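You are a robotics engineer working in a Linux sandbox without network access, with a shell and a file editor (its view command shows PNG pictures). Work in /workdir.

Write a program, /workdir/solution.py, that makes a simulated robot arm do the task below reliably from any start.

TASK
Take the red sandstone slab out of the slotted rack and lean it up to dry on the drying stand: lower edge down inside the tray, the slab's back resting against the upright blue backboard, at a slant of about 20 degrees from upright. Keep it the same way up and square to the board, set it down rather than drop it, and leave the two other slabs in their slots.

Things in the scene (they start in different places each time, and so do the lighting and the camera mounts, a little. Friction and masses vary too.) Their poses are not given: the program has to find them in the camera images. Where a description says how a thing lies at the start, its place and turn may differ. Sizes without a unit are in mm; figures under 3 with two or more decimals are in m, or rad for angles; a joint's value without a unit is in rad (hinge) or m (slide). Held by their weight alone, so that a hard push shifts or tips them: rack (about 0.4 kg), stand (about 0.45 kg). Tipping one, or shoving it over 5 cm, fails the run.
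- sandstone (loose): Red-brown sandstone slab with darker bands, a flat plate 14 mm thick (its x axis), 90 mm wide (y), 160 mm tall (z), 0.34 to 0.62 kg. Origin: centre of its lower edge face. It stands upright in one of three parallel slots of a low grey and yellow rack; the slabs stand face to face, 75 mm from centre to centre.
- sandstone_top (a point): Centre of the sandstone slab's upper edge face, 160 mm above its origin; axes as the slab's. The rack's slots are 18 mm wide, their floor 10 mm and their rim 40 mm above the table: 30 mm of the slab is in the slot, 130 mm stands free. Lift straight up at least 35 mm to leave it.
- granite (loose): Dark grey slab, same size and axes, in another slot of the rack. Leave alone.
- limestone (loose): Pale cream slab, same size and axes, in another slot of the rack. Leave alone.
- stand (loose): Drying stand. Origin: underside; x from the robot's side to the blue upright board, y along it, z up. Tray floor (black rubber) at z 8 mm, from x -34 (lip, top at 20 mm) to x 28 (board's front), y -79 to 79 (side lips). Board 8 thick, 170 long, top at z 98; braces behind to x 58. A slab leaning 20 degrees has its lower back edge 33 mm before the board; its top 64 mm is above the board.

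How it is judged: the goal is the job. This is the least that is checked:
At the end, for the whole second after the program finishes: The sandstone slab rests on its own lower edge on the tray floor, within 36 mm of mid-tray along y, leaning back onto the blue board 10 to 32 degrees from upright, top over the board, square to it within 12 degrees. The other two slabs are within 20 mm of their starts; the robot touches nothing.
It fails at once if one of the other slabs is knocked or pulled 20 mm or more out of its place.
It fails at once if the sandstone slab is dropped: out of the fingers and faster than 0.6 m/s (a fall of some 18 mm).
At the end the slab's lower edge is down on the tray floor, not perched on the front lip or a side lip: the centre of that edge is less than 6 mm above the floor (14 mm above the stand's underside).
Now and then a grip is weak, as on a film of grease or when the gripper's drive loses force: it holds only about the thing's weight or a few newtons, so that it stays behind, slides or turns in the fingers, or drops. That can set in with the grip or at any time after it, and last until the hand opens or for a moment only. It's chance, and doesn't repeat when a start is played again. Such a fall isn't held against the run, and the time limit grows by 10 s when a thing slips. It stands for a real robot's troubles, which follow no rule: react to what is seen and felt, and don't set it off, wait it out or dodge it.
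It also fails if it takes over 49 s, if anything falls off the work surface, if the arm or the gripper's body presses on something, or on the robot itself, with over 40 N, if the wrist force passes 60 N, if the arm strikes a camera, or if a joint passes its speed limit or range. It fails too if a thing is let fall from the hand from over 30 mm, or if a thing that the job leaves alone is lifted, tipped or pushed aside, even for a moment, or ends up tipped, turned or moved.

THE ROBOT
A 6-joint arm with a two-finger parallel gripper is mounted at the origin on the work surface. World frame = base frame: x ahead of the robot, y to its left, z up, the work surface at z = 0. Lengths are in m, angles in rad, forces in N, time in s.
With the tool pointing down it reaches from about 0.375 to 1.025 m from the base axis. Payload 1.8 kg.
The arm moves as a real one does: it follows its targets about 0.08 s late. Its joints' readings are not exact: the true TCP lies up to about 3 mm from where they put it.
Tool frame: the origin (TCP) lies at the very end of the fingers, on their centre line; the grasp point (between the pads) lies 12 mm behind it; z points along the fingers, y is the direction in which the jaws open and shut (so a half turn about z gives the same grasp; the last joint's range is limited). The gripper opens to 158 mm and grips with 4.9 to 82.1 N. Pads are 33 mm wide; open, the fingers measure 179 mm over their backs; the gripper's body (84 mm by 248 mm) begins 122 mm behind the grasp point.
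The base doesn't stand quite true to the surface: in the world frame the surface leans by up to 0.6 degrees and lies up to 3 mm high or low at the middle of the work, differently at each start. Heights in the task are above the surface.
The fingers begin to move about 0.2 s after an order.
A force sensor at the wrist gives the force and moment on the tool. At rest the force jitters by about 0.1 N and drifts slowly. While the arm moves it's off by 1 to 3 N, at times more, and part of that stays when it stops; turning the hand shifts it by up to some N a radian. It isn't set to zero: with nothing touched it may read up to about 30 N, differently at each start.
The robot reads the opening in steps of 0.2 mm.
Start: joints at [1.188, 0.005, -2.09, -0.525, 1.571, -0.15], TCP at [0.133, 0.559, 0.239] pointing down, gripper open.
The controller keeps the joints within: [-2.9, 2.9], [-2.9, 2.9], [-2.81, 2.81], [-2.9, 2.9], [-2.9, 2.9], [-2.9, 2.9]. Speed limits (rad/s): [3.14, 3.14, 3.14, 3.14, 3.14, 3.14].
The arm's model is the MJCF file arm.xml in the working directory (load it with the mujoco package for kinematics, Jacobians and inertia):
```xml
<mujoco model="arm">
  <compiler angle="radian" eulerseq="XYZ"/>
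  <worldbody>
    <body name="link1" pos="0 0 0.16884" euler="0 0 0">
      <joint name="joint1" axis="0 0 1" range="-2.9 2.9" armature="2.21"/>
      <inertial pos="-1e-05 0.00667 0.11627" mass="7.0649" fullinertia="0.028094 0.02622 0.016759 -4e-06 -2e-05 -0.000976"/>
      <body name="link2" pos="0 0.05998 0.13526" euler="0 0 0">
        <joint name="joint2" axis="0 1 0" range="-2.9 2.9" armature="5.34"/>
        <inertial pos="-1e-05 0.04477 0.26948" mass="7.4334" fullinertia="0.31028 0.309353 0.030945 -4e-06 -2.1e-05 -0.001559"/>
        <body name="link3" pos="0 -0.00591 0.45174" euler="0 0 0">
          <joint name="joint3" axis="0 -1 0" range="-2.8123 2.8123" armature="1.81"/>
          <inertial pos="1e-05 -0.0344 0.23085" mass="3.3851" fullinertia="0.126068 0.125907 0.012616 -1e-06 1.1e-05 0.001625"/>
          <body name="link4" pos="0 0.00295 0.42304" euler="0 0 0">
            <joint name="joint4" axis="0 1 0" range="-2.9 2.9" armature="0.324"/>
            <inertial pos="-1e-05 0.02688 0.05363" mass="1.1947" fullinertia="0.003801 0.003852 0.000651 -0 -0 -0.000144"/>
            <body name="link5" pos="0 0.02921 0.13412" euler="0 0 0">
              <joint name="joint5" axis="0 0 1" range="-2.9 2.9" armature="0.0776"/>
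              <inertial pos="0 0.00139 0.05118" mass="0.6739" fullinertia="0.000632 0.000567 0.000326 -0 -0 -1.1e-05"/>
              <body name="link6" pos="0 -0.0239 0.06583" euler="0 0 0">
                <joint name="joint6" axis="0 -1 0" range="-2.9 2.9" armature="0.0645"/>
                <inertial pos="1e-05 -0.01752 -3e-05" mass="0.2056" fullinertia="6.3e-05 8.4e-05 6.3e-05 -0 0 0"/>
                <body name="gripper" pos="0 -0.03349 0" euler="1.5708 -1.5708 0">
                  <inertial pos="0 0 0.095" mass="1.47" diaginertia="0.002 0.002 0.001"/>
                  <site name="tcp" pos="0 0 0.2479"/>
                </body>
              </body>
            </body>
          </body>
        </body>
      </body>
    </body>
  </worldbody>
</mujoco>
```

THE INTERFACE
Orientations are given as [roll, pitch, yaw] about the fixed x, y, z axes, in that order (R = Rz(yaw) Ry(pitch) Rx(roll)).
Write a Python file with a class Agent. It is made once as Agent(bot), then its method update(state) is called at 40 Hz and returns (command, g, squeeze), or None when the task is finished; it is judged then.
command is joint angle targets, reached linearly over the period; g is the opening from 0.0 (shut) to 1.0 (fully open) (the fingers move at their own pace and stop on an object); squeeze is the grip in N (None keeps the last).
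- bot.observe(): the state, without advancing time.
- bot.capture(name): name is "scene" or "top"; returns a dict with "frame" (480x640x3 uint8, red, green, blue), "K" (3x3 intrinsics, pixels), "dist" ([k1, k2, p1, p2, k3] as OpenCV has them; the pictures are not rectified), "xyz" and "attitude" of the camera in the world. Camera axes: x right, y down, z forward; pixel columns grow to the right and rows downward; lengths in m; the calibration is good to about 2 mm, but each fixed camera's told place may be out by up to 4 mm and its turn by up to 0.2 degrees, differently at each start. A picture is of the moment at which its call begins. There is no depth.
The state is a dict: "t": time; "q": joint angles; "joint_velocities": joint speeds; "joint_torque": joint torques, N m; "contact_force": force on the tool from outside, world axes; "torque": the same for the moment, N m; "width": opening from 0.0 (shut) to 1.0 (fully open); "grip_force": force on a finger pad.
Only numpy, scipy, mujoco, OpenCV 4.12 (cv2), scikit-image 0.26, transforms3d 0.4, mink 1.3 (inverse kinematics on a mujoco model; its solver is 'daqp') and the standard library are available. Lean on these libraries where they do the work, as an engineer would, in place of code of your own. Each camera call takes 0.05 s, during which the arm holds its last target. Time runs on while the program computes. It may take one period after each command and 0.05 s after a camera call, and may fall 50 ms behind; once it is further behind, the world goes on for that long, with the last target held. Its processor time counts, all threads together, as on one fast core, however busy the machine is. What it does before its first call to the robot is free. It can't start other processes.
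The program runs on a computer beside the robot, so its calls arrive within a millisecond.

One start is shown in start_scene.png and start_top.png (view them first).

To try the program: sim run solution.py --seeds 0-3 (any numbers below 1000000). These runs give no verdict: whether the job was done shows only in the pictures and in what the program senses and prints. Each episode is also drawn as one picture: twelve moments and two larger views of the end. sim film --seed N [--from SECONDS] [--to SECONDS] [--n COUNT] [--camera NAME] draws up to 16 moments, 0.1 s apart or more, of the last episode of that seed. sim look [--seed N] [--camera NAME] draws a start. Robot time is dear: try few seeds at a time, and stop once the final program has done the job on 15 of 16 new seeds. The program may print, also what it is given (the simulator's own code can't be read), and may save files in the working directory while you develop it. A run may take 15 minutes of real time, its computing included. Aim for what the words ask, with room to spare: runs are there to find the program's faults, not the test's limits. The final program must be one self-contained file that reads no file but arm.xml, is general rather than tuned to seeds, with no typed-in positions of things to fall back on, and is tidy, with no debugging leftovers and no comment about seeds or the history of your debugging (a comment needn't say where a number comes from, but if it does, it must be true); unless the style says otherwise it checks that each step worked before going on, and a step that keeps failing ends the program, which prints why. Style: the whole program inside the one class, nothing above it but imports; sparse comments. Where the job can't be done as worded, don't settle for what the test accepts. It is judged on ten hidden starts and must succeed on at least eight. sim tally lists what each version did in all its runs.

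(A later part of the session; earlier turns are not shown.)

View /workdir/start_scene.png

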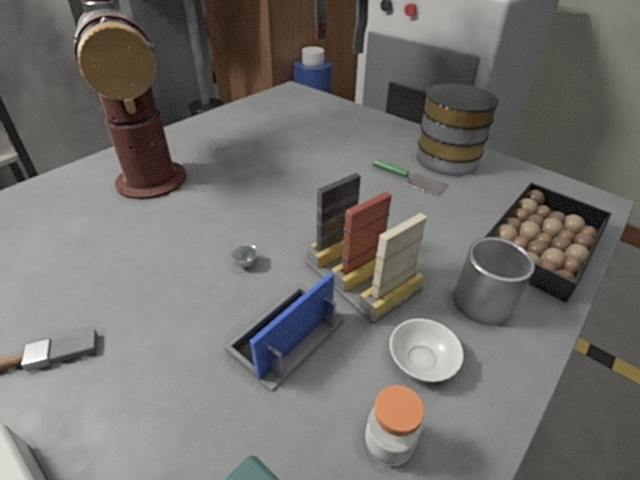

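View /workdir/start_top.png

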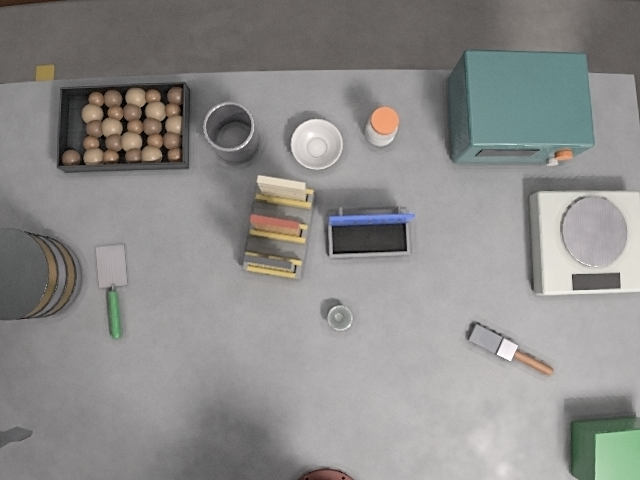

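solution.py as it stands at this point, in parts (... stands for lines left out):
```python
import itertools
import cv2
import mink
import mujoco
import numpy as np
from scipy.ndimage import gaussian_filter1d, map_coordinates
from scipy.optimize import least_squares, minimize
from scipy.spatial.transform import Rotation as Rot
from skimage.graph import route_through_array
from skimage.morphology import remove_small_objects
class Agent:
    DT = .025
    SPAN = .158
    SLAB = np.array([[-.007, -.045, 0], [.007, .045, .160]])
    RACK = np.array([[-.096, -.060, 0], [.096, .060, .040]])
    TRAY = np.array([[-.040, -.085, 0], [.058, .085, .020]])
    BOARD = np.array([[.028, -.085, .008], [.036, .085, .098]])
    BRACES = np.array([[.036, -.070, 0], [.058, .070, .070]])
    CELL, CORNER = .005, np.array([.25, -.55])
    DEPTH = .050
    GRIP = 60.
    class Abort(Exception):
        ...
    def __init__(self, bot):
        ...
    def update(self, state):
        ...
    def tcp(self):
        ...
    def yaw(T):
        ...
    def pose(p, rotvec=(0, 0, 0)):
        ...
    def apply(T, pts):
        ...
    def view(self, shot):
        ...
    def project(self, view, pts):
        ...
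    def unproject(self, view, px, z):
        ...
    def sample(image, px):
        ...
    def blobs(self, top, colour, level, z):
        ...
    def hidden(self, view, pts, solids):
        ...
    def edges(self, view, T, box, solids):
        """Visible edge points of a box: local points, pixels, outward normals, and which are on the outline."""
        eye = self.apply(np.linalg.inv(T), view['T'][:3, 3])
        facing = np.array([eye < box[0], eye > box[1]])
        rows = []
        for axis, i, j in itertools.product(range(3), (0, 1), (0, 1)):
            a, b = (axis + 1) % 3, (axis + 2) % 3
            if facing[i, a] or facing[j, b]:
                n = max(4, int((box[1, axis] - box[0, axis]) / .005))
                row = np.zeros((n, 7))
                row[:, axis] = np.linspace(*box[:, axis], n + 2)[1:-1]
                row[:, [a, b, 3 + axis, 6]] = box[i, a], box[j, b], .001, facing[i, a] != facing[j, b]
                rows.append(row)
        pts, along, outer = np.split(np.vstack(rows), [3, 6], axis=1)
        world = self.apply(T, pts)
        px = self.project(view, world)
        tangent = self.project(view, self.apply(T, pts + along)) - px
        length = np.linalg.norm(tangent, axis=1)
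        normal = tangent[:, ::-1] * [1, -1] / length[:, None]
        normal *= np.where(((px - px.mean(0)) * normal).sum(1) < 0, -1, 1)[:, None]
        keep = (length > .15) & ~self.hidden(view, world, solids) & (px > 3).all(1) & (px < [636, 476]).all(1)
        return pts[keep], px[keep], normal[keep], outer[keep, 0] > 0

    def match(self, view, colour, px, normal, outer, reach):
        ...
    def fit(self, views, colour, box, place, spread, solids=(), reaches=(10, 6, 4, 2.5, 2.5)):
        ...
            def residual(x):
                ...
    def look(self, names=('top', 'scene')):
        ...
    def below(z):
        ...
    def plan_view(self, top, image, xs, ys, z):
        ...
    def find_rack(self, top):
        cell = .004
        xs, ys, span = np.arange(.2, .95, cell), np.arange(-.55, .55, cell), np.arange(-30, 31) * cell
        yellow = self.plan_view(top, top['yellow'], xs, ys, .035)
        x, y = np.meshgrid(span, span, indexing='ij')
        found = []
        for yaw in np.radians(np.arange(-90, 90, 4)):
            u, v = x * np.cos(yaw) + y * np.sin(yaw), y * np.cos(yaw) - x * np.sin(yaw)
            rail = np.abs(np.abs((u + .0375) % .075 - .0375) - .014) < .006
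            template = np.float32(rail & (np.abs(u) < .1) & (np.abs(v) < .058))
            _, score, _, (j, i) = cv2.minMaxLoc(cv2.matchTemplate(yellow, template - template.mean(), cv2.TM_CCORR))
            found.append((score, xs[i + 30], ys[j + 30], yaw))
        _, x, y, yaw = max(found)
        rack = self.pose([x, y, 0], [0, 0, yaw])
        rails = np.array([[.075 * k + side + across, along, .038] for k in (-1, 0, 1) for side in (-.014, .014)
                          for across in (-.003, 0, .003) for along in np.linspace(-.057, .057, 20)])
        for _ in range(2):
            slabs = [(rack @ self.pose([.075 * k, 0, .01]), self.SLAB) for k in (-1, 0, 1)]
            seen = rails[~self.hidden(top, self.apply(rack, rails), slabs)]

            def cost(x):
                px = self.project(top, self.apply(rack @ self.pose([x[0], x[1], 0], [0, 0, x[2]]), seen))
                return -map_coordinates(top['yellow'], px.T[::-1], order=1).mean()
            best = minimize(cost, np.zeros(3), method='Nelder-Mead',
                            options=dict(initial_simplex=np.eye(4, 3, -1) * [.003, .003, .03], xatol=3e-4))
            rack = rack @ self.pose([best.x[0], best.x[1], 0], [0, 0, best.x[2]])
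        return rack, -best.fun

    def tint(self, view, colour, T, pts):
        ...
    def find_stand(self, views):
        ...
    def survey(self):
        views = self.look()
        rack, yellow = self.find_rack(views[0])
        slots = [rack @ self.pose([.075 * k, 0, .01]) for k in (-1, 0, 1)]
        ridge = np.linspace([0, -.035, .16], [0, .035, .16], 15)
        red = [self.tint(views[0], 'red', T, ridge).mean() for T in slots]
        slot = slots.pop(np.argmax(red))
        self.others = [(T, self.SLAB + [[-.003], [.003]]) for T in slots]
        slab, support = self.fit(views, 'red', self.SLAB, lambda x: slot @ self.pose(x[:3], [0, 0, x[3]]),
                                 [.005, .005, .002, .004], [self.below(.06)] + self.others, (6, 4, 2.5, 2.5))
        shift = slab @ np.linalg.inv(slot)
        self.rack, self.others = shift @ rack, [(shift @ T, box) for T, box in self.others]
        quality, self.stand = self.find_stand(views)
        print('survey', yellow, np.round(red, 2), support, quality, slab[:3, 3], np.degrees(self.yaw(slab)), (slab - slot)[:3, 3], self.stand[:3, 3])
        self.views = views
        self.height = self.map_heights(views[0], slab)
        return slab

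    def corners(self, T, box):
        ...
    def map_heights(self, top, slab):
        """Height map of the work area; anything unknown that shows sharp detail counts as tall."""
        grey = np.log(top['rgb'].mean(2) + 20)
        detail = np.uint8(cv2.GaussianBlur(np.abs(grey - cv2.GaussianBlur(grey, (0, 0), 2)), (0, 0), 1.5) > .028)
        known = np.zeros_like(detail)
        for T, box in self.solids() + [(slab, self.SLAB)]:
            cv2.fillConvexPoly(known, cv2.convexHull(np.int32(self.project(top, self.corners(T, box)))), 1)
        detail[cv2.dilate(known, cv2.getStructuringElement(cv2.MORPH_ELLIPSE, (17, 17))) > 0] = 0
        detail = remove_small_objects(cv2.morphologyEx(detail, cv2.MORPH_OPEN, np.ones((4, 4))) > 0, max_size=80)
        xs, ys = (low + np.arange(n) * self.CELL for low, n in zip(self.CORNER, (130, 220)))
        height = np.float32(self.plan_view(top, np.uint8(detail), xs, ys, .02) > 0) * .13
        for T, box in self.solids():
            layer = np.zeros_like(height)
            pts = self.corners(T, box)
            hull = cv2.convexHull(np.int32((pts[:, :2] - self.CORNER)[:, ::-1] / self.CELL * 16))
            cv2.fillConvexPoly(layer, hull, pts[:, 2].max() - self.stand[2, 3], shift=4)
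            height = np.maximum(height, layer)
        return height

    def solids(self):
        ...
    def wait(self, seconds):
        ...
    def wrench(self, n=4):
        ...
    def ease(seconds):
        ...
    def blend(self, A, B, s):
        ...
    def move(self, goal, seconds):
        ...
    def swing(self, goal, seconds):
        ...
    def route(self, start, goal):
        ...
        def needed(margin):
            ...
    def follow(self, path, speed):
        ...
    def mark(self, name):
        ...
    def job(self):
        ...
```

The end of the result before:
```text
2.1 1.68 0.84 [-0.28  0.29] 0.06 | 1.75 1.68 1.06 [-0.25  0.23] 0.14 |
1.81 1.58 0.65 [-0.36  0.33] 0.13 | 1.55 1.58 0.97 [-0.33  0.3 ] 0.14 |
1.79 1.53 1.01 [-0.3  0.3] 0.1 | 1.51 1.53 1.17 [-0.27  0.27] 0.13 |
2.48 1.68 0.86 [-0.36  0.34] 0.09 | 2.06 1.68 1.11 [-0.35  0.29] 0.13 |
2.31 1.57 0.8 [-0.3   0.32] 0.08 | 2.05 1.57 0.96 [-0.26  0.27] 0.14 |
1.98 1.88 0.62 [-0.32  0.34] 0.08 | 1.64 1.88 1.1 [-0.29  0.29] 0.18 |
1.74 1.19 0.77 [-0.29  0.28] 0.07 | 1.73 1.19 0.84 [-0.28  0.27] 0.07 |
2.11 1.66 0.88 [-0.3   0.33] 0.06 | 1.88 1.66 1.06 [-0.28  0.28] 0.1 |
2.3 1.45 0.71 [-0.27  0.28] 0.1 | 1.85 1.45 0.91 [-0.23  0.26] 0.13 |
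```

```bash
cd /workdir; cp solution.py dev/v1.py; cat > solution.py <<'E'
import itertools

import cv2
import mink
import mujoco
import numpy as np
from scipy.ndimage import gaussian_filter1d, map_coordinates
from scipy.optimize import least_squares, minimize
from scipy.spatial.transform import Rotation as Rot
from skimage.graph import route_through_array
from skimage.morphology import remove_small_objects


class Agent:
    """Pinches the slab's faces from above, carries it low, and leans it on the stand by touch.

    Poses are 4x4 matrices; boxes are (low corner, high corner) in a thing's own frame.
    Steps that move the robot are generators which yield once per control period.
    """

    DT = .025
    SPAN = .158
    SLAB = np.array([[-.007, -.045, 0], [.007, .045, .160]])
    RACK = np.array([[-.096, -.060, 0], [.096, .060, .040]])
    TRAY = np.array([[-.040, -.085, 0], [.058, .085, .020]])
    BOARD = np.array([[.028, -.085, .008], [.036, .085, .098]])
    BRACES = np.array([[.036, -.070, 0], [.058, .070, .070]])
    FINGERS = np.array([[-.022, -.035, -.135], [.022, .035, .003]])
    HAND = np.array([[-.050, -.130, -.250], [.050, .130, -.125]])
    HAND_MASS, HAND_LEVER, SLAB_LEVER = 1.47, .115, .28
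    CELL, MAP_CORNER, MAP_SIZE = .005, np.array([.25, -.55]), (130, 220)
    GRIP = 60.
    LEAN, RELEASE_LEAN = np.radians(20), np.radians(16)

    class Upset(Exception):
        """Something is wrong with the slab in the hand."""

    class Lost(Exception):
        """The slab has to be found afresh."""

    class Abort(Exception):
        """The job cannot go on."""

    def __init__(self, bot):
        model = mujoco.MjModel.from_xml_path('arm.xml')
        self.ordered, self.sensed = mink.Configuration(model), mink.Configuration(model)
        self.task = mink.FrameTask('tcp', 'site', 1., .5)
        self.limits = [mink.ConfigurationLimit(model)]
        self.bot, self.script = bot, None
        self.opening, self.squeeze = self.SPAN, 20.
        self.readings, self.zero = [], np.zeros(6)
        self.mass, self.slides = 0., 0
        self.skew = None

    def update(self, state):
        self.sense(state)
        if self.script is None:
            self.ordered.update(self.sensed.q)
            self.target, self.script = self.tool, self.job()
        try:
            next(self.script)
        except StopIteration:
            return None
        except self.Abort as reason:
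            print('Stopped:', reason)
            return None
        before = self.ordered.q
        self.task.set_target(mink.SE3.from_matrix(self.target))
        for _ in range(2):
            change = mink.solve_ik(self.ordered, [self.task], 1., 'daqp', 1e-6, limits=self.limits)
            self.ordered.integrate_inplace(change, 1.)
        step = self.ordered.q - before
        self.ordered.update(before + step / max(1., np.abs(step).max() / (2.2 * self.DT)))
        return self.ordered.q, self.opening / self.SPAN, self.squeeze

    # The job

    def job(self):
        yield from self.wait(.1)
        home = self.target
        slab = self.survey()
        for _ in range(3):
            try:
                yield from self.deliver(slab)
                slab = self.leaning(self.LEAN, 0)
            except self.Lost as reason:
                self.say(reason)
                slab = self.held()
            yield from self.withdraw(slab)
            yield from self.swing(home, 2.)
            slab = self.locate(slab)
            if self.is_placed(slab):
                return
            if slab[2, 2] < np.cos(np.radians(40)):
                raise self.Abort('the slab has fallen over and cannot be taken by its top edge')
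            if self.state['t'] > 38:
                raise self.Abort('the slab is not in place and there is no time for another try')
        raise self.Abort('the slab is not in place after three tries')

    def deliver(self, slab):
        self.choose_hold(slab)
        self.opening = .05
        yield from self.swing(self.clear_of(slab), 2.2)
        take = self.grasp(slab, 1.2)
        for _ in range(7):
            try:
                yield from take
                yield from self.carry()
                yield from self.place()
                return
            except self.Upset as reason:
                self.say(reason)
                take = self.regain()
        raise self.Abort('the slab cannot be held securely')

    def choose_hold(self, slab):
        """The tool's pose in the slab's frame: shallower on a leaning slab, to stay above the board."""
        depth = .054 if slab[2, 2] > .97 else .042
        holds = [self.pose([0, 0, .16 - depth], [0, 0, turn]) @ self.pose(turn=[np.pi, 0, 0])
                 for turn in (np.pi / 2, -np.pi / 2)]
        swung = self.pose(turn=[0, 0, self.bearing(slab) - self.bearing(self.target)]) @ self.target
        self.hold = max(holds, key=lambda hold: (slab @ hold)[:3, 1] @ swung[:3, 1])

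    def grasp(self, slab, seconds):
        self.choose_hold(slab)
        self.mass, self.slides = 0., 0
        goal = slab @ self.hold
        yield from self.wait(.1)
        self.tare()
        # Arriving from below takes up the joints' friction, so that the lift starts straight.
        dip = self.pose([0, 0, .006 if slab[2, 2] > .99 else 0])
        yield from self.guard(self.move(goal @ dip, seconds), self.check_free)
        yield from self.move(goal, .35)
        yield from self.wait(.3)
        self.tare()
        self.squeeze = 10.
        for self.opening in np.linspace(self.opening, 0, 10):
            yield
        yield from self.wait(.3)
        for self.squeeze in np.linspace(10, self.GRIP, 24):
            push = self.felt(2)[:3] @ goal[:3, 1]
            give = np.clip(.002 * (push - np.clip(push, -.6, .6)), -.008, .008)
            self.target = self.target @ self.pose([0, give * self.DT, 0])
            yield
        yield from self.wait(.1)
        if not .011 < self.gap < .018:
            raise self.Lost('the fingers did not close on the slab')
        if self.skew is None:
            self.calibrate()
        if self.is_weak():
            raise self.Upset('the grip is weak')

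    def carry(self):
        path = self.route(self.held(), self.stand @ self.pose([-.012, 0, 0]))
        base = self.tool[2, 3]
        raised = self.upright(path[0]) @ self.hold
        if self.held()[2, 2] < .998:
            yield from self.guard(self.move(self.pose([0, 0, .012]) @ self.target, .6), lambda: self.check_lift(base))
        yield from self.guard(self.move(raised, self.duration(raised)), lambda: self.check_lift(base))
        yield from self.wait(.25)
        if not self.mass:
            if self.load(6) < 2.3:
                raise self.Upset('the slab did not come up')
            self.mass = self.load(6) / 9.81
        self.check_seat()
        yield from self.guard(self.follow(path, .12), self.check_carry)
        yield from self.guard(self.wait(.1), self.check_carry)
        self.check_seat()

    def place(self):
        hover = self.leaning(self.RELEASE_LEAN, .013) @ self.hold
        yield from self.guard(self.move(hover, 1.1), self.check_carry)
        yield from self.lower(.012)
        edge = self.apply(np.linalg.inv(self.stand) @ self.held(), np.array([.007, 0, 0]))
        if abs(edge[2] - .008) > .009:
            raise self.Upset('the slab met something other than the tray floor')
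        # The slab rides down on the rear finger until it meets the board.
        self.squeeze = 10.
        for self.opening in np.linspace(.012, .040, 45):
            yield
        self.opening = .075
        yield from self.wait(.45)
        if self.gap < .06:
            raise self.Abort('the fingers did not open')

    def regain(self):
        """Go on if the slab still hangs well; otherwise stand it down between the fingers and grip anew."""
        yield from self.wait(.3)
        if self.gap < .008:
            raise self.Lost('the slab has left the fingers')
        self.see_hold()
        hanging = self.mass and self.load(6) > .7 * 9.81 * self.mass and np.linalg.norm(self.felt(6)[3:5]) < .3
        if hanging and self.hold[2, 3] < .14 and self.slides < 2 and not self.wants_regrip():
            self.zero = self.zero + self.felt(6)
            return
        yield from self.lower(.025)
        self.opening, self.squeeze = .026, 20.
        yield from self.wait(.55)
        if not self.see_hold():
            raise self.Lost('the slab cannot be seen between the fingers')
        yield from self.grasp(self.held(), .9)

    def lower(self, speed):
        """Go down until the slab's weight is off the hand."""
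        while self.load(2) > 1.:
            if self.corners(self.held(), self.SLAB)[:, 2].min() < self.stand[2, 3] - .015:
                raise self.Abort('no support was felt under the slab')
            self.target = self.pose([0, 0, -speed * self.DT]) @ self.target
            yield
        self.target = self.tool
        yield from self.wait(.2)

    def withdraw(self, slab):
        self.opening = .075
        if self.gap < .06:
            yield from self.wait(.5)
        yield from self.move(self.clear_of(slab), 1.2)

    def leaning(self, angle, height):
        """The slab's pose with its lower back edge at the given height over its place in the tray."""
        return self.stand @ self.pose([-.005, 0, .008 + height], [0, angle, 0]) @ self.pose([-.007, 0, 0])

    def clear_of(self, slab):
        """The tool pointing straight down, beyond the slab's top edge and higher than the other slabs."""
        x, y, z = self.apply(slab, np.array([0, 0, .205]))
        return self.pose([x, y, max(z, .21)], [0, 0, self.yaw(slab)]) @ self.pose(turn=self.turn_of(self.hold))

    def held(self):
        return self.tool @ np.linalg.inv(self.hold)

    def is_placed(self, slab):
        local = np.linalg.inv(self.stand) @ slab
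        x, y, z = local[:3, 3] * 1000
        lean, twist = np.degrees([np.arctan2(local[0, 2], local[2, 2]), self.yaw(local)])
        self.say(f'slab seen leaning {lean:.1f} deg, {twist:.1f} deg off square, '
                 f'lower edge at ({x:.0f}, {y:.0f}, {z:.0f}) mm on the stand')
        return 13 < lean < 28 and abs(twist) < 9 and -30 < x < 5 and abs(y) < 28 and z < 18

    def say(self, text):
        print(f"{self.state['t']:.1f} s: {text}")

    # Touch

    def sense(self, state):
        self.sensed.update(np.array(state['q']))
        self.tool = self.sensed.get_transform_frame_to_world('tcp', 'site').as_matrix()
        twist = self.sensed.get_frame_jacobian('tcp', 'site') @ state['joint_velocities']
        velocity = self.tool[:3, :3] @ (twist[:3] + np.cross(twist[3:], [0, 0, -.1]))
        pull = np.array([0, 0, 9.81])
        if self.readings:
            pull = pull + (velocity - self.velocity) / max(state['t'] - self.state['t'], self.DT)
        self.state, self.velocity, self.gap = state, velocity, state['width'] * self.SPAN
        turning = np.cross(self.tool[:3, 2], pull)
        wrench = np.r_[state['contact_force'], state['torque']]
        wrench += self.HAND_MASS * np.r_[pull, self.HAND_LEVER * turning]
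        self.readings = self.readings[-9:] + [(wrench, np.r_[pull, self.SLAB_LEVER * turning])]

    def felt(self, count):
        """Recent wrench that the weight and inertia of hand and slab do not explain."""
        wrench, per_kg = np.mean(self.readings[-count:], axis=0)
        return wrench + self.mass * per_kg - self.zero

    def load(self, count):
        return 9.81 * self.mass - self.felt(count)[2]

    def tare(self):
        self.zero = self.zero + self.felt(6)

    def is_weak(self):
        return self.state['grip_force'] < .6 * self.GRIP

    def wants_regrip(self):
        """A doubtful grip is renewed as soon as there is bare table to stand the slab on."""
        return (self.slides or self.is_weak()) and self.bare[self.cell(self.held())]

    def check_free(self):
        if np.linalg.norm(self.felt(2)[:3]) > 8:
            raise self.Lost('the fingers struck something')

    def check_lift(self, base):
        if self.gap < .008 or (self.tool[2, 3] > base + .01 and self.load(4) < 1.8):
            raise self.Upset('the slab is not coming up')
        if np.linalg.norm(self.felt(2)[:3]) > 16:
            raise self.Upset('the slab is caught')

    def check_carry(self):
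        if self.gap < .008 or self.felt(4)[2] > 1.6 or abs(self.felt(1)[2]) > 4:
            raise self.Upset('the load changed')
        if np.linalg.norm(self.felt(3)[3:5]) > .4 or np.linalg.norm(self.felt(3)[:3]) > 5:
            raise self.Upset('the slab touched something')
        if self.wants_regrip():
            raise self.Upset('the grip needs renewing')

    def check_seat(self):
        before = self.slides
        self.see_hold()
        if self.slides > before:
            raise self.Upset('the slab has shifted in the fingers')

    # Motion

    def guard(self, motion, check):
        for _ in motion:
            yield
            try:
                check()
            except (self.Upset, self.Lost):
                self.target = self.tool
                raise

    def wait(self, seconds):
        for _ in range(round(seconds / self.DT)):
            yield

    def duration(self, goal):
        return .3 + 4 * np.sqrt(np.linalg.norm((goal - self.target)[:3, 3]))

    def glide(self, start, goal, seconds):
        turn = self.turn_of(np.linalg.inv(start) @ goal)
        for t in np.linspace(0, 1, round(seconds / self.DT) + 1)[1:]:
            share = t ** 3 * (10 - 15 * t + 6 * t * t)
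            yield share, self.pose((goal - start)[:3, 3] * share) @ start @ self.pose(turn=turn * share)

    def move(self, goal, seconds):
        for _, self.target in self.glide(self.target, goal, seconds):
            yield

    def swing(self, goal, seconds):
        """Move along an arc about the base."""
        arc = self.bearing(goal) - self.bearing(self.target)
        for share, T in self.glide(self.target, self.pose(turn=[0, 0, -arc]) @ goal, seconds):
            self.target = self.pose(turn=[0, 0, arc * share]) @ T
            yield

    def follow(self, path, speed):
        along = self.arc_length(path * [1, 1, 1, .12])
        at = np.r_[np.zeros(12), np.arange(0, along[-1], speed * self.DT), np.full(12, along[-1])]
        timed = np.array([np.interp(at, along, column) for column in path.T]).T
        for point in gaussian_filter1d(timed, 4, axis=0):
            self.target = self.upright(point) @ self.hold
            yield

    def route(self, start, goal):
        """A low path, rows of (x, y, z, yaw), for the lower edge of the upright slab."""
        first, last = self.yaw(start), self.yaw(goal)
        yaws = np.linspace(first, last, 2 + int(abs(last - first) / .1))
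        x, y = np.mgrid[-16:17, -16:17] * self.CELL

        def tallest(margin):
            prints = [(np.abs(x * np.cos(a) + y * np.sin(a)) < .008 + margin)
                      & (np.abs(y * np.cos(a) - x * np.sin(a)) < .045 + margin) for a in yaws]
            return np.dstack([cv2.dilate(self.heights, np.uint8(footprint)) for footprint in prints])
        under, near, around = tallest(.003), tallest(.012), tallest(.024)
        self.bare = near.max(2) == 0
        cells, _ = route_through_array(1 + 250 * (near ** 2 + around ** 2),
                                       (*self.cell(start), 0), (*self.cell(goal), len(yaws) - 1))
        cells = gaussian_filter1d(np.pad(np.array(cells, float), ((9, 9), (0, 0)), 'edge'), 3, axis=0)
        xy = cells[:, :2] * self.CELL + self.MAP_CORNER
        xy += np.linspace(start[:2, 3] - xy[0], goal[:2, 3] - xy[-1], len(xy))
        yaw = np.interp(cells[:, 2], np.arange(len(yaws)), yaws)
        along = self.arc_length(np.c_[xy, .1 * yaw])
        floor = np.where(along < .015, *(map_coordinates(m, cells.T, order=0, mode='nearest') for m in (under, near)))
        z = (floor + .012 - np.clip(np.abs(along - along[:, None]) - .005, 0, None)).max(1)
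        return np.c_[xy, np.maximum(z, .02) + (self.stand[2, 3] + self.rack[2, 3]) / 2, yaw]

    def cell(self, T):
        index = np.round((T[:2, 3] - self.MAP_CORNER) / self.CELL).astype(int)
        return tuple(np.clip(index, 0, np.array(self.MAP_SIZE) - 1))

    # Finding things

    def survey(self):
        views = top, _ = self.look('top'), self.look('scene')
        rack = self.find_rack(top)
        slots = [rack @ self.pose([.075 * k, 0, .01]) for k in (-1, 0, 1)]
        ridge = np.linspace([0, -.035, .16], [0, .035, .16], 15)
        slot = slots.pop(np.argmax([self.sample(top['red'], self.project(top, self.apply(T, ridge))[None]).mean()
                                    for T in slots]))
        self.others = [(T, self.SLAB + [[-.003], [.003]]) for T in slots]
        slab, support = self.fit(views, 'red', self.SLAB, slot, [.005, .005, .002, 0, 0, .004],
                                 self.others + [self.below(.06)])
        if support.max() < .6:
            raise self.Abort('the red slab was not found in the rack')
        shift = slab @ np.linalg.inv(slot)
        self.rack, self.others = shift @ rack, [(shift @ T, box) for T, box in self.others]
        self.stand = self.find_stand(views, slab)
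        self.heights = self.map_heights(top, slab)
        return slab

    def find_rack(self, top):
        """Match the six yellow rails: coarsely over the whole table, then finely."""
        xs, ys, span = np.arange(.2, .95, .004), np.arange(-.55, .55, .004), np.arange(-30, 31) * .004
        yellow = self.plan_view(top, top['yellow'], xs, ys, .035)
        x, y = np.meshgrid(span, span, indexing='ij')
        found = []
        for yaw in np.radians(np.arange(-90, 90, 4)):
            u, v = x * np.cos(yaw) + y * np.sin(yaw), y * np.cos(yaw) - x * np.sin(yaw)
            rail = np.abs(np.abs((u + .0375) % .075 - .0375) - .014) < .006
            template = np.float32(rail & (np.abs(u) < .1) & (np.abs(v) < .058))
            _, score, _, (j, i) = cv2.minMaxLoc(cv2.matchTemplate(yellow, template - template.mean(), cv2.TM_CCORR))
            found.append((score, xs[i + 30], ys[j + 30], 0, yaw))
        rack = self.upright(max(found)[1:])
        rails = np.array([[.075 * k + side + across, along, .038] for k in (-1, 0, 1) for side in (-.014, .014)
                          for across in (-.003, 0, .003) for along in np.linspace(-.057, .057, 20)])
        for _ in range(2):
            slabs = [(rack @ self.pose([.075 * k, 0, .01]), self.SLAB) for k in (-1, 0, 1)]
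            seen = rails[~self.hidden(top, self.apply(rack, rails), slabs)]

            def cost(change):
                px = self.project(top, self.apply(rack @ self.upright(np.insert(change, 2, 0)), seen))
                return -map_coordinates(top['yellow'], px.T[::-1], order=1).mean()
            best = minimize(cost, np.zeros(3), method='Nelder-Mead',
                            options=dict(initial_simplex=np.eye(4, 3, -1) * [.003, .003, .03], xatol=3e-4))
            rack = rack @ self.upright(np.insert(best.x, 2, 0))
        return rack

    def find_stand(self, views, slab):
        solids = self.others + [(slab, self.SLAB), self.below(.03)]
        fits = [self.fit(views, 'blue', self.BOARD, T @ self.pose([-.032, 0, 0]), [.02, .02, .002, 0, 0, .05], solids)
                for T, length in self.blobs(views[0], 'blue', .085) if .12 < length < .24]
        stand, support = max(fits, key=lambda fit: fit[1].sum(), default=(None, np.zeros(1)))
        if support.max() < .6:
            raise self.Abort('the stand was not found')
        return stand

    def map_heights(self, top, slab):
        """Height map of the work area; anything unknown that shows sharp detail counts as tall."""
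        grey = np.log(top['rgb'].mean(2) + 20)
        detail = np.uint8(cv2.GaussianBlur(np.abs(grey - cv2.GaussianBlur(grey, (0, 0), 2)), (0, 0), 1.5) > .028)
        known = np.zeros_like(detail)
        for T, box in self.solids() + [(slab, self.SLAB)]:
            cv2.fillConvexPoly(known, cv2.convexHull(np.int32(self.project(top, self.corners(T, box)))), 1)
        detail[cv2.dilate(known, cv2.getStructuringElement(cv2.MORPH_ELLIPSE, (17, 17))) > 0] = 0
        detail = remove_small_objects(cv2.morphologyEx(detail, cv2.MORPH_OPEN, np.ones((4, 4))) > 0, max_size=80)
        xs, ys = (low + np.arange(n) * self.CELL for low, n in zip(self.MAP_CORNER, self.MAP_SIZE))
        heights = np.float32(self.plan_view(top, np.uint8(detail), xs, ys, .02) > 0) * .13
        for T, box in self.solids():
            cells = (self.corners(T, box)[:, :2] - self.MAP_CORNER) / self.CELL
            layer = cv2.fillConvexPoly(np.zeros_like(heights), cv2.convexHull(np.int32(cells[:, ::-1] * 16)),
                                       box[1, 2] + max(T[2, 3] - self.rack[2, 3] - .005, 0) * (box[1, 2] > .1), shift=4)
            heights = np.maximum(heights, layer)
        return heights

    def solids(self):
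        return self.others + [(self.rack, self.RACK)] + [(self.stand, b) for b in (self.TRAY, self.BOARD, self.BRACES)]

    def calibrate(self):
        """Measure how far the scene camera and the arm disagree about the freshly gripped slab."""
        solids = self.solids() + [(self.tool, self.FINGERS), (self.tool, self.HAND), self.below(.05)]
        seen, support = self.fit([self.look('scene')], 'red', self.SLAB, self.held(), [.006] * 3 + [0] * 3, solids)
        self.skew = self.pose((seen - self.held())[:3, 3] * (support[0] > .5))

    def see_hold(self):
        """Look how the slab sits between the fingers and note any slide. False if it cannot be made out."""
        view, tool = self.look('scene'), self.skew @ self.tool
        solids = self.solids() + [(tool, self.FINGERS), (tool, self.HAND)]
        centre = self.pose([0, 0, .08])
        expected = self.skew @ self.held() @ centre
        fits = []
        for slide, roll in [(0, 0)] + list(itertools.product((.015, .035), (0, -.25, .25))):
            seen, support = self.fit([view], 'red', self.SLAB - [0, 0, .08],
                                     expected @ self.pose([0, 0, -slide], [roll, 0, 0]),
                                     [.001, .01, .02, .15, .01, 0], solids, (10, 6, 4, 2.5))
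            fits.append((support[0] - .05 * bool(slide), np.linalg.inv(expected) @ seen))
            if fits[0][0] > .9:
                break
        support, change = max(fits, key=lambda fit: fit[0])
        (_, y, z), roll = change[:3, 3], self.turn_of(change)[0]
        if support > .5 and (abs(y) > .009 or abs(z) > .006 or abs(roll) > .07):
            self.hold = centre @ np.linalg.inv(centre @ self.pose([0, y, z], [roll, 0, 0]) @ np.linalg.inv(centre) @ centre) @ self.hold
            self.slides += 1
        return support > .5

    def locate(self, expected):
        """Find the free slab, standing or leaning, near where it is expected."""
        views = self.look('top'), self.look('scene')
        stand, support = self.fit(views, 'blue', self.BOARD, self.stand, [.005, .005, .0005, 0, 0, .03],
                                  self.others + [(expected, self.SLAB + [[-.008], [.008]]), self.below(.03)])
        if support.min() > .5:
            self.stand = stand
        guesses = [expected] + [T @ self.pose([0, 0, .1], [0, lean, 0]) @ self.pose([0, 0, -.095])
                                for T, _ in self.blobs(views[0], 'red', .11) for lean in (0, -.4, .4)
                                if np.linalg.norm((T - expected)[:2, 3]) < .16]
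        fits = []
        for guess in guesses:
            fits.append(self.fit(views, 'red', self.SLAB, guess, [.015, .015, .005, .1, .15, .1], self.solids()))
            if fits[-1][1].mean() > .8:
                break
        slab, support = max(fits, key=lambda fit: fit[1].sum())
        if support.mean() < .55:
            raise self.Abort('the slab is not seen standing or leaning; it may have fallen over')
        return slab

    # Pictures

    def look(self, name):
        shot = self.bot.capture(name)
        rgb = shot['frame'].astype(np.float32)
        table = np.median(rgb[160:400:4, 120:520:4].reshape(-1, 3), axis=0)
        rgb = cv2.GaussianBlur(rgb * np.float32(128 / table), (0, 0), .6)
        r, g, b = cv2.split(rgb)
        T = self.pose(shot['xyz'], Rot.from_euler('xyz', shot['attitude']).as_rotvec())
        return dict(T=T, inverse=np.linalg.inv(T), K=np.array(shot['K']), dist=np.array(shot['dist']), rgb=rgb,
                    red=(r - g - .4 * np.maximum(g - b, 0)) / (r + g + 20),
                    blue=(b - np.maximum(r, g)) / (b + g + 20),
                    yellow=np.clip((g - b - .5 * np.abs(r - g)) / (g + b + 20) - .04, 0, .2))

    def project(self, view, pts):
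        return cv2.projectPoints(self.apply(view['inverse'], pts), np.zeros(3), np.zeros(3),
                                 view['K'], view['dist'])[0][:, 0] if len(pts) else np.zeros((0, 2))

    def unproject(self, view, px, z):
        xy = cv2.undistortPoints(np.float64(px).reshape(-1, 1, 2), view['K'], view['dist'])[:, 0]
        rays, eye = np.c_[xy, np.ones(len(xy))] @ view['T'][:3, :3].T, view['T'][:3, 3]
        return eye + rays * (z - eye[2]) / rays[:, 2:]

    @staticmethod
    def sample(image, px):
        return cv2.remap(image, np.float32(px), None, cv2.INTER_LINEAR, borderMode=cv2.BORDER_REPLICATE)

    def plan_view(self, top, image, xs, ys, z):
        x, y = np.meshgrid(xs, ys, indexing='ij')
        px = self.project(top, np.c_[x.ravel(), y.ravel(), np.full(x.size, z)])
        return self.sample(image, px.reshape(*x.shape, 2))

    def blobs(self, top, colour, z):
        """Patches of a colour taken to lie at height z: pose on the table, long side along y, and length."""
        count, labels, stats, _ = cv2.connectedComponentsWithStats(np.uint8(top[colour] > .08))
        for i in range(1, count):
            if 60 < stats[i, cv2.CC_STAT_AREA] < 6000:
                pts = self.unproject(top, np.argwhere(labels == i)[:, ::-1], z)
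                centre, size, angle = cv2.minAreaRect(np.float32(pts[:, :2]))
                yaw = np.radians((angle + 90 * (size[0] > size[1]) + 90) % 180 - 90)
                yield self.upright([*centre, 0, yaw]), max(size)

    def hidden(self, view, pts, solids):
        out = np.zeros(len(pts), bool)
        for T, box in solids:
            inverse = np.linalg.inv(T)
            start = self.apply(inverse, pts)
            crossing = (box[:, None] - start) / (self.apply(inverse, view['T'][:3, 3]) - start + 1e-12)
            out |= np.maximum(crossing.min(0).max(1), 0) < crossing.max(0).min(1)
        return out

    def edges(self, view, T, box, solids):
        """Visible edge points of a box: local points, pixels, outward normals, and which are on the outline."""
        eye = self.apply(np.linalg.inv(T), view['T'][:3, 3])
        facing = np.array([eye < box[0], eye > box[1]])
        rows = []
        for axis, i, j in itertools.product(range(3), (0, 1), (0, 1)):
            a, b = (axis + 1) % 3, (axis + 2) % 3
            if facing[i, a] or facing[j, b]:
                count = max(4, int((box[1, axis] - box[0, axis]) / .005))
                row = np.zeros((count, 7))
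                row[:, axis] = np.linspace(*box[:, axis], count + 2)[1:-1]
                row[:, [a, b, 3 + axis, 6]] = box[i, a], box[j, b], .001, facing[i, a] != facing[j, b]
                rows.append(row)
        pts, along, outer = np.split(np.vstack(rows), [3, 6], axis=1)
        world = self.apply(T, pts)
        px = self.project(view, world)
        tangent = self.project(view, self.apply(T, pts + along)) - px
        length = np.linalg.norm(tangent, axis=1)
        normal = tangent[:, ::-1] * [1, -1] / length[:, None]
        normal *= np.where(((px - px.mean(0)) * normal).sum(1) < 0, -1, 1)[:, None]
        keep = (length > .15) & ~self.hidden(view, world, solids) & (px > 3).all(1) & (px < [636, 476]).all(1)
        return pts[keep], px[keep], normal[keep], outer[keep, 0] > 0

    def match(self, view, colour, px, normal, outer, reach):
        """Shift along each normal to the nearest strong edge of a thing of this colour, and whether there is one."""
        steps = np.arange(-reach - 2, reach + 2.1, .5)
        line = px[:, None] + normal[:, None] * steps[:, None]
        tint, rgb, steps = self.sample(view[colour], line), self.sample(view['rgb'], line), steps[4:-4]
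        fall = np.clip(np.minimum(tint[:, :-8], .18) - np.maximum(tint[:, 8:], .02) - .03, 0, None)
        sharp = np.linalg.norm(rgb[:, 5:-3] - rgb[:, 3:-5], axis=2)
        crease = (tint[:, 4:-4] > .08) * np.clip(sharp - 10, 0, None) * .01 * (reach < 3)
        score = np.where(outer[:, None], fall * sharp ** 2 / 300, crease) * np.exp(-.5 * (steps / reach) ** 2)
        weight = np.clip(score - .5 * score.max(1, keepdims=True), 0, None)
        weight *= np.abs(np.arange(len(steps)) - score.argmax(1)[:, None]) <= 2
        return weight @ steps / (weight.sum(1) + 1e-12), score.max(1) > .01

    def fit(self, views, colour, box, guess, spread, solids, reaches=(8, 5, 2.5, 2.5)):
        """Fit a box to the pictures; spread says how far each shift and turn may stray from the guess.

        Each camera gets a pixel offset for its calibration error. Returns the pose and, for each
        view, the share of the visible outline that lies on an edge.
        """
        spread = np.r_[spread, np.full(2 * len(views), 1.5)]
        free = np.eye(len(spread))[:, spread > 0] * spread[:, None]

        def unpack(x):
            change = free @ x
            return guess @ self.pose(change[:3], change[3:6]), change[6:].reshape(-1, 2)

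        def residual(x):
            T, offsets = unpack(x)
            out = [x]
            for i, pts, px, normal in pairs:
                miss = ((self.project(views[i], self.apply(T, pts)) + offsets[i] - px) * normal).sum(1)
                out.append(miss / (1 + (3 * miss / reach) ** 2) ** .35 * 2 / reach)
            return np.concatenate(out)

        x = np.zeros(free.shape[1])
        for reach in reaches:
            T, offsets = unpack(x)
            pairs, support = [], np.zeros(len(views))
            for i, view in enumerate(views):
                pts, px, normal, outer = self.edges(view, T, box, solids)
                if outer.sum() >= 12:
                    shift, found = self.match(view, colour, px + offsets[i], normal, outer, reach)
                    support[i] = np.mean((found & (np.abs(shift) < 1.5))[outer])
                    pairs.append((i, pts[found], (px + offsets[i] + normal * shift[:, None])[found], normal[found]))
            x = least_squares(residual, x, max_nfev=4).x
        return unpack(x)[0], support

    # Geometry

    @staticmethod
    def pose(place=(0, 0, 0), turn=(0, 0, 0)):
        T = np.eye(4)
        T[:3, :3], T[:3, 3] = cv2.Rodrigues(np.array(turn, float))[0], place
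        return T

    def upright(self, point):
        return self.pose(point[:3], [0, 0, point[3]])

    @staticmethod
    def turn_of(T):
        return Rot.from_matrix(T[:3, :3]).as_rotvec()

    @staticmethod
    def yaw(T):
        return np.arctan2(-T[0, 1], T[1, 1])

    @staticmethod
    def bearing(T):
        return np.arctan2(T[1, 3], T[0, 3])

    @staticmethod
    def apply(T, pts):
        return pts @ T[:3, :3].T + T[:3, 3]

    def corners(self, T, box):
        return self.apply(T, np.array(list(itertools.product(*box.T))))

    @staticmethod
    def below(z):
        return np.eye(4), np.array([[-2, -2, -1], [2, 2, z]])

    @staticmethod
    def arc_length(pts):
        return np.r_[0, np.cumsum(np.linalg.norm(np.diff(pts, axis=0), axis=1))]
E
python - <<'E'
s=open('/workdir/solution.py').read()
s=s.replace("""            self.hold = centre @ np.linalg.inv(centre @ self.pose([0, y, z], [roll, 0, 0]) @ np.linalg.inv(centre) @ centre) @ self.hold
""","""            self.hold = centre @ np.linalg.inv(centre @ self.pose([0, y, z], [roll, 0, 0])) @ self.hold
""")
s=s.replace("box[1, 2] + max(T[2, 3] - self.rack[2, 3] - .005, 0) * (box[1, 2] > .1), shift=4)","box[1, 2], shift=4)")
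s=s.replace("""        slots = [rack @ self.pose([.075 * k, 0, .01]) for k in (-1, 0, 1)]
        ridge = np.linspace([0, -.035, .16], [0, .035, .16], 15)""","""        slots = [rack @ self.pose([.075 * k, 0, 0]) for k in (-1, 0, 1)]
        ridge = np.linspace([0, -.035, .17], [0, .035, .17], 15)""")
s=s.replace("""                                    for T in slots]))
        self.others = [(T, self.SLAB + [[-.003], [.003]]) for T in slots]""","""                                    for T in slots])) @ self.pose([0, 0, .01])
        self.others = [(T, self.SLOTTED) for T in slots]""")
s=s.replace("    RACK =","    SLOTTED = np.array([[-.010, -.048, 0], [.010, .048, .173]])\n    RACK =")
s=s.replace("            self.zero = self.zero + self.felt(6)\n            return","            self.tare()\n            return")
open('/workdir/solution.py','w').write(s)
E
cat > dev/mock.py <<'E'
"""Home-made stand-in for the simulator, to exercise slip recovery."""
import sys,io,contextlib,os,re,pickle,glob
os.environ['OMP_NUM_THREADS']='1';os.environ['OPENBLAS_NUM_THREADS']='1'
sys.path.insert(0,'/workdir')
import numpy as np,mujoco,cv2
from scipy.spatial.transform import Rotation as Rot
cv2.setNumThreads(1)
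from solution import Agent
CAM={n:{k:v for k,v in c[0].items() if k!='frame'} for n,c in pickle.load(open(sorted(glob.glob('/workdir/data/g_*'))[0],'rb')).items() if n!='st'}
def box(lo,hi,rgb,x=''):
    lo,hi=np.array(lo)/1e3,np.array(hi)/1e3
    return '<geom type="box" pos="%g %g %g" size="%g %g %g" rgba="%s 1" %s/>'%(*(lo+hi)/2,*(hi-lo)/2,rgb,x)
class World:
  def __init__(s,seed,fault):
    r=s.r=np.random.default_rng(seed);s.fault=fault
    while 1:
        sg=r.choice([-1,1]);s.rk=[r.uniform(.52,.63),sg*r.uniform(.07,.26),r.uniform(-.55,.5)];s.sd=[r.uniform(.47,.62),-sg*r.uniform(.07,.23),r.uniform(-.27,.27)]
        if abs(s.rk[1]-s.sd[1])>.19+.08*abs(s.rk[2]):break
    k=r.integers(3);s.mass=r.uniform(.34,.62);G='.35 .35 .35';Y='.8 .72 .3'
    rack=box([-94,-58,0],[94,58,10],G,'mass=".3"')
    for j in(-75,0,75):
        rack+=box([j-19,-58,10],[j-9,58,40],Y,'mass=".012"')+box([j+9,-58,10],[j+19,58,40],Y,'mass=".012"')+box([j-9,-58,10],[j+9,-49,40],G,'mass=".003"')+box([j-9,49,10],[j+9,58,40],G,'mass=".003"')
    st=box([-40,-85,0],[58,85,8],'.12 .12 .12','mass=".35" friction="1"')+box([-40,-85,8],[-34,85,20],G,'mass=".01"')+box([-34,-85,8],[28,-79,20],G,'mass=".005"')+box([-34,79,8],[28,85,20],G,'mass=".005"')+box([28,-85,8],[36,85,98],'.25 .35 .75','mass=".08"')
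    b=lambda n,p,z,g:f'<body name="{n}" pos="{p[0]} {p[1]} {z}" euler="0 0 {p[2]}"><freejoint/>{g}</body>'
    w='<geom type="plane" size="3 3 1" rgba=".55 .55 .55 1"/>'+b('rack',s.rk,0,rack)+b('stand',s.sd,0,st)
    cols=['.3 .3 .32','.85 .8 .68'];names=['o1','o2']
    for j in range(3):
        p=[s.rk[0]+.075*(j-1)*np.cos(s.rk[2]),s.rk[1]+.075*(j-1)*np.sin(s.rk[2]),s.rk[2]]
        w+=b('slab' if j==k else names.pop(),p,.01,box([-7,-45,0],[7,45,160],'.68 .35 .3' if j==k else cols.pop(),f'mass="{s.mass}"'))
    x=open('/workdir/arm.xml').read()
    fing=''.join(f'<body name="f{i}" pos="0 0 .2479"><joint name="f{i}" type="slide" axis="0 {sg} 0" range="0 .079" armature="1" damping="20"/>'+box([-16.5,min(0,sg*10.5),-30],[16.5,max(0,sg*10.5),0],'.5 .5 .5',f'name="p{i}" mass=".01" priority="1" friction="1" solref=".004 1"')+box([-16.5,min(sg*3,sg*14),-134],[16.5,max(sg*3,sg*14),-30],'.5 .5 .5','mass=".01"')+'</body>' for i,sg in enumerate((1,-1)))
    x=x.replace('<site name="tcp" pos="0 0 0.2479"/>','<site name="tcp" pos="0 0 0.2479"/><site name="ft" pos="0 0 -.018"/>'+box([-42,-124,30],[42,124,114],'.35 .15 .13')+fing)
    x=x.replace('<worldbody>','<option timestep=".00125" integrator="implicitfast" cone="elliptic" impratio="10" noslip_iterations="2"/><default><geom friction=".5" solref=".005 1"/></default><worldbody>').replace('</worldbody>',w+'</worldbody><equality><joint joint1="f0" joint2="f1" solref=".003 1"/></equality><contact><exclude body1="f0" body2="f1"/></contact><sensor><force site="ft"/><torque site="ft"/></sensor>')
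    m=s.m=mujoco.MjModel.from_xml_string(x);d=s.d=mujoco.MjData(m)
    s.q=np.array([1.188,.005,-2.09,-.525,1.571,-.15]);d.qpos[:6]=s.q;d.qpos[6:8]=.079
    s.kp=np.array([2e4,2e4,2e4,4e3,2e3,1e3]);m.dof_damping[:6]=s.kp*.03
    s.cmds=[s.q]*3;s.gs=[1.]*8;s.sq=20;s.qerr=r.normal(0,.0012,6);s.bias=r.normal(0,3,3)
    s.cerr={n:r.uniform(-.003,.003,3) for n in CAM};s.t0=None;s.state='wait';s.fail=[];s.peak=0;s.slipT=-9;s.wp=.158
    mujoco.mj_forward(m,d);s.start={n:d.body(n).xpos.copy() for n in('o1','o2','stand')};s.shift={n:0 for n in s.start};s.pads=[m.geom('p0').id,m.geom('p1').id];s.gf=0;s.ft=np.zeros(6)
  def step(s,q,g,sq):
    m,d=s.m,s.d;s.cmds.append(q);s.gs.append(g);s.sq=sq or s.sq;a,b=s.cmds[-4],s.cmds[-3];g=s.gs[-9];f=s.fault;ft=0
    for i in range(20):
        sq,mu=s.sq,1.
        if s.t0 is None and s.gf>8:s.t0=d.time
        if f and s.state=='wait' and s.t0 and d.time>s.t0+f['at'] and s.gf>3:s.state='on';s.on=d.time
        if s.state=='on':
            s.slipT=d.time;h=f['hold']*s.mass*9.81
            if f['kind']=='drive':sq=min(sq,h/2)
            else:mu=h/2/max(s.sq,5)
            if d.time>s.on+f['dur'] or g*.158>.018:s.state='off'
        m.geom_friction[s.pads,0]=mu
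        d.qfrc_applied[:6]=d.qfrc_bias[:6]+s.kp*(a+(b-a)*(i+1)/20+s.qerr-d.qpos[:6])
        d.qfrc_applied[6:8]=np.clip(12000*(g*.079-d.qpos[6])-100*d.qvel[6],-sq,20)-(60*d.qvel[6] if abs(d.qvel[6])>.1 else 0)+d.qfrc_bias[6:8]
        mujoco.mj_step(m,d);ft=ft+d.sensordata/20
    s.ft=ft;F=np.zeros(6);s.gf=0;touch=False;sb=m.body('slab').id
    for j,c in enumerate(d.contact):
        if c.geom1 in s.pads or c.geom2 in s.pads:mujoco.mj_contactForce(m,d,j,F);s.gf+=F[0]/2;touch=True
    v=np.linalg.norm(d.qvel[m.body_dofadr[sb]:][:3])
    if v>.6 and not touch:
        tag='fall(excused)' if d.time-s.slipT<.6 and s.state=='on' or d.time-s.slipT<.3 and s.fault['dur']<5 else 'DROP'
        if tag not in s.fail:s.fail.append(tag)
    s.peak=max(s.peak,np.linalg.norm(s.raw()[:3]))
    for n in s.start:s.shift[n]=max(s.shift[n],np.linalg.norm(d.body(n).xpos-s.start[n]))
  def raw(s):
    R=s.d.site('ft').xmat.reshape(3,3);return np.r_[-R@s.ft[:3]+[0,0,1.51*9.81],-R@s.ft[3:]]
  def observe(s):
    d=s.d;w=s.raw();n=.1+min(.35,3*np.abs(d.qvel[:6]).max())
    return dict(t=d.time,q=d.qpos[:6]-s.qerr,joint_velocities=d.qvel[:6]+s.r.normal(0,.003,6),contact_force=w[:3]+s.bias+s.r.normal(0,n,3),torque=w[3:]+s.r.normal(0,.015,3),width=round((d.qpos[6]+d.qpos[7])/2e-4)*2e-4/.158,grip_force=s.gf)
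  def render(s,n):
    c=CAM[n];m,d=s.m,s.d;R=Rot.from_euler('xyz',c['attitude']).as_matrix();eye=c['xyz']+s.cerr[n]
    if 'rays' not in c:
        u=np.stack(np.meshgrid(np.arange(640.),np.arange(480.)),-1).reshape(-1,1,2);xy=cv2.undistortPoints(u,c['K'],c['dist'])[:,0];c['rays']=(np.c_[xy,np.ones(len(xy))]@R.T).reshape(480,640,3)
    im=np.full((480,640,3),.55*230);Z=np.full((480,640),9.)
    for g in range(m.ngeom):
        if m.geom_type[g]!=6:continue
        Rg=d.geom_xmat[g].reshape(3,3);h=m.geom_size[g];P=(d.geom_xpos[g]+(np.array(np.meshgrid(*[[-1,1]]*3)).reshape(3,-1).T*h)@Rg.T-eye)@R
        px=cv2.projectPoints(P,np.zeros(3),np.zeros(3),c['K'],c['dist'])[0][:,0];lo=np.clip(px.min(0)-3,0,[640,480]).astype(int);hi=np.clip(px.max(0)+3,0,[640,480]).astype(int);sl=np.s_[lo[1]:hi[1],lo[0]:hi[0]]
        if (hi<=lo).any():continue
        ray=c['rays'][sl]@Rg+1e-12;o=(eye-d.geom_xpos[g])@Rg;t1,t2=(-h-o)/ray,(h-o)/ray;tn=np.minimum(t1,t2);tf=np.maximum(t1,t2).min(2);ax=tn.argmax(2);tn=tn.max(2)
        hit=(tn<tf)&(tn>0)&(tn<Z[sl]);sh=.55+.45*np.abs(Rg[2])+.1*np.abs(Rg[1]);Z[sl][hit]=tn[hit];im[sl][hit]=sh[ax[hit]][:,None]*m.geom_rgba[g,:3]*230
    return np.uint8(np.clip(cv2.GaussianBlur(im,(0,0),.7)+s.r.normal(0,2,im.shape),0,255))
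  def capture(s,n):
    out=dict(CAM[n],frame=s.render(n))
    for _ in range(2):s.step(s.cmds[-1],s.gs[-1],None)
    return out
def run(job):
    seed,fault,film=job;w=World(seed,fault)
    for _ in range(8):w.step(w.q,1,None)
    a=Agent(w);buf=io.StringIO();fr=[];nxt=film[0] if film else 99
    with contextlib.redirect_stdout(buf):
        while w.d.time<59:
            r=a.update(w.observe())
            if r is None:break
            w.step(*r)
            if w.d.time>nxt and len(fr)<20:nxt+=film[1];fr.append(cv2.putText(w.render('scene')[60:460,130:530,::-1].copy(),'%.1f'%w.d.time,(5,20),0,.6,(0,0,0)))
    if fr:
        while len(fr)%5:fr.append(fr[0]*0)
        cv2.imwrite('/workdir/pics/mock.png',np.vstack([np.hstack(fr[i:i+5]) for i in range(0,len(fr),5)]))
    S,B=w.d.body('stand'),w.d.body('slab');R=S.xmat.reshape(3,3).T;p=R@(B.xpos-S.xpos)*1e3;L=R@B.xmat.reshape(3,3);lean=np.degrees(np.arctan2(L[0,2],L[2,2]))
    ok=10<lean<32 and abs(p[1])<36 and p[2]<14 and -34<p[0]<28 and abs(L[0,1])<.2 and 'DROP' not in w.fail and w.peak<60 and max(w.shift['o1'],w.shift['o2'])<.02 and w.shift['stand']<.05 and w.d.time<59
    return ok,f"{'ok  ' if ok else 'FAIL'} {seed} {fault} t={w.d.time:.1f} lean={lean:.1f} p={p.round(0)} peak={w.peak:.0f} shift={[round(v*1e3) for v in w.shift.values()]} {w.fail}\n      "+' | '.join(re.sub('slab seen leaning|deg off square.*','',l) for l in buf.getvalue().splitlines())
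def fault(seed):
    if seed%1000<4:return None
    r=np.random.default_rng(seed+77)
    return dict(kind=str(r.choice(['drive','grease'])),at=round(r.uniform(0,9),2) if r.random()<.9 else 0,hold=round(r.uniform(.25,1.15),2),dur=99 if r.random()<.6 else round(r.uniform(.05,.5),2))
if __name__=='__main__':
    from multiprocessing import Pool
    if sys.argv[1]=='film':print(run((int(sys.argv[2]),fault(int(sys.argv[2])),(float(sys.argv[3]),float(sys.argv[4]))))[1]);sys.exit()
    seeds=eval(sys.argv[1]);n=0
    with Pool(4) as p:
        for ok,txt in p.imap(run,[(s,fault(s),None) for s in seeds]):print(txt,flush=True);n+=ok
    print(n,'of',len(seeds))
E
time python dev/mock.py 'range(12)'
```

```text
ok   0 None t=18.5 lean=20.1 p=[-12.  -1.  10.] peak=28 shift=[0, 0, 0] []
      18.4 s:  19.9 deg, -0.0 
ok   1 None t=17.8 lean=20.6 p=[-12.  -1.  10.] peak=29 shift=[0, 0, 0] []
      17.7 s:  20.9 deg, 0.4 
ok   2 None t=19.5 lean=20.0 p=[-11.  -0.  10.] peak=26 shift=[0, 0, 0] []
      19.4 s:  20.1 deg, -0.1 
ok   3 None t=18.9 lean=19.9 p=[-11.   1.  10.] peak=38 shift=[0, 0, 0] []
      18.8 s:  20.4 deg, -0.2 
ok   4 {'kind': 'drive', 'at': 8.21, 'hold': 0.8, 'dur': 99} t=29.9 lean=21.9 p=[-15.   1.  11.] peak=30 shift=[0, 0, 0] []
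      13.5 s: the slab met something other than the tray floor | 19.6 s: the slab has shifted in the fingers | 29.8 s:  21.8 deg, -0.2 
ok   5 {'kind': 'grease', 'at': 1.96, 'hold': 1.13, 'dur': 99} t=19.0 lean=20.2 p=[-12.  -1.  10.] peak=6 shift=[0, 0, 0] []
      18.9 s:  20.6 deg, -0.4 
ok   6 {'kind': 'grease', 'at': 5.66, 'hold': 0.53, 'dur': 99} t=23.9 lean=20.3 p=[-12.   1.  10.] peak=19 shift=[0, 0, 0] []
      10.7 s: the load changed | 23.8 s:  20.5 deg, 0.9 
ok   7 {'kind': 'grease', 'at': 0, 'hold': 0.92, 'dur': 0.15} t=19.3 lean=20.0 p=[-11.   0.  10.] peak=32 shift=[0, 0, 0] []
      19.2 s:  21.0 deg, -0.6 
ok   8 {'kind': 'grease', 'at': 4.17, 'hold': 0.68, 'dur': 0.41} t=23.5 lean=20.3 p=[-12.  -1.  10.] peak=27 shift=[0, 0, 0] []
      9.3 s: the load changed | 23.4 s:  20.5 deg, -0.5 
FAIL 9 {'kind': 'grease', 'at': 5.54, 'hold': 0.59, 'dur': 99} t=15.6 lean=-90.0 p=[ -35. -143.   45.] peak=18 shift=[0, 0, 0] []
      10.6 s: the load changed | 11.7 s: the slab cannot be seen between the fingers | Stopped: the slab is not seen standing or leaning; it may have fallen over
ok   10 {'kind': 'grease', 'at': 1.55, 'hold': 0.68, 'dur': 99} t=23.7 lean=19.5 p=[-11.  -1.  10.] peak=25 shift=[0, 0, 0] []
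      7.2 s: the slab did not come up | 23.6 s:  19.6 deg, 0.4 
ok   11 {'kind': 'grease', 'at': 6.2, 'hold': 0.87, 'dur': 0.11} t=21.0 lean=20.8 p=[-13.   1.  10.] peak=27 shift=[0, 0, 0] []
      11.5 s: the slab has shifted in the fingers | 20.9 s:  21.1 deg, 0.7 
11 of 12

real	0m25.374s
user	1m24.300s
sys	0m1.446s
```

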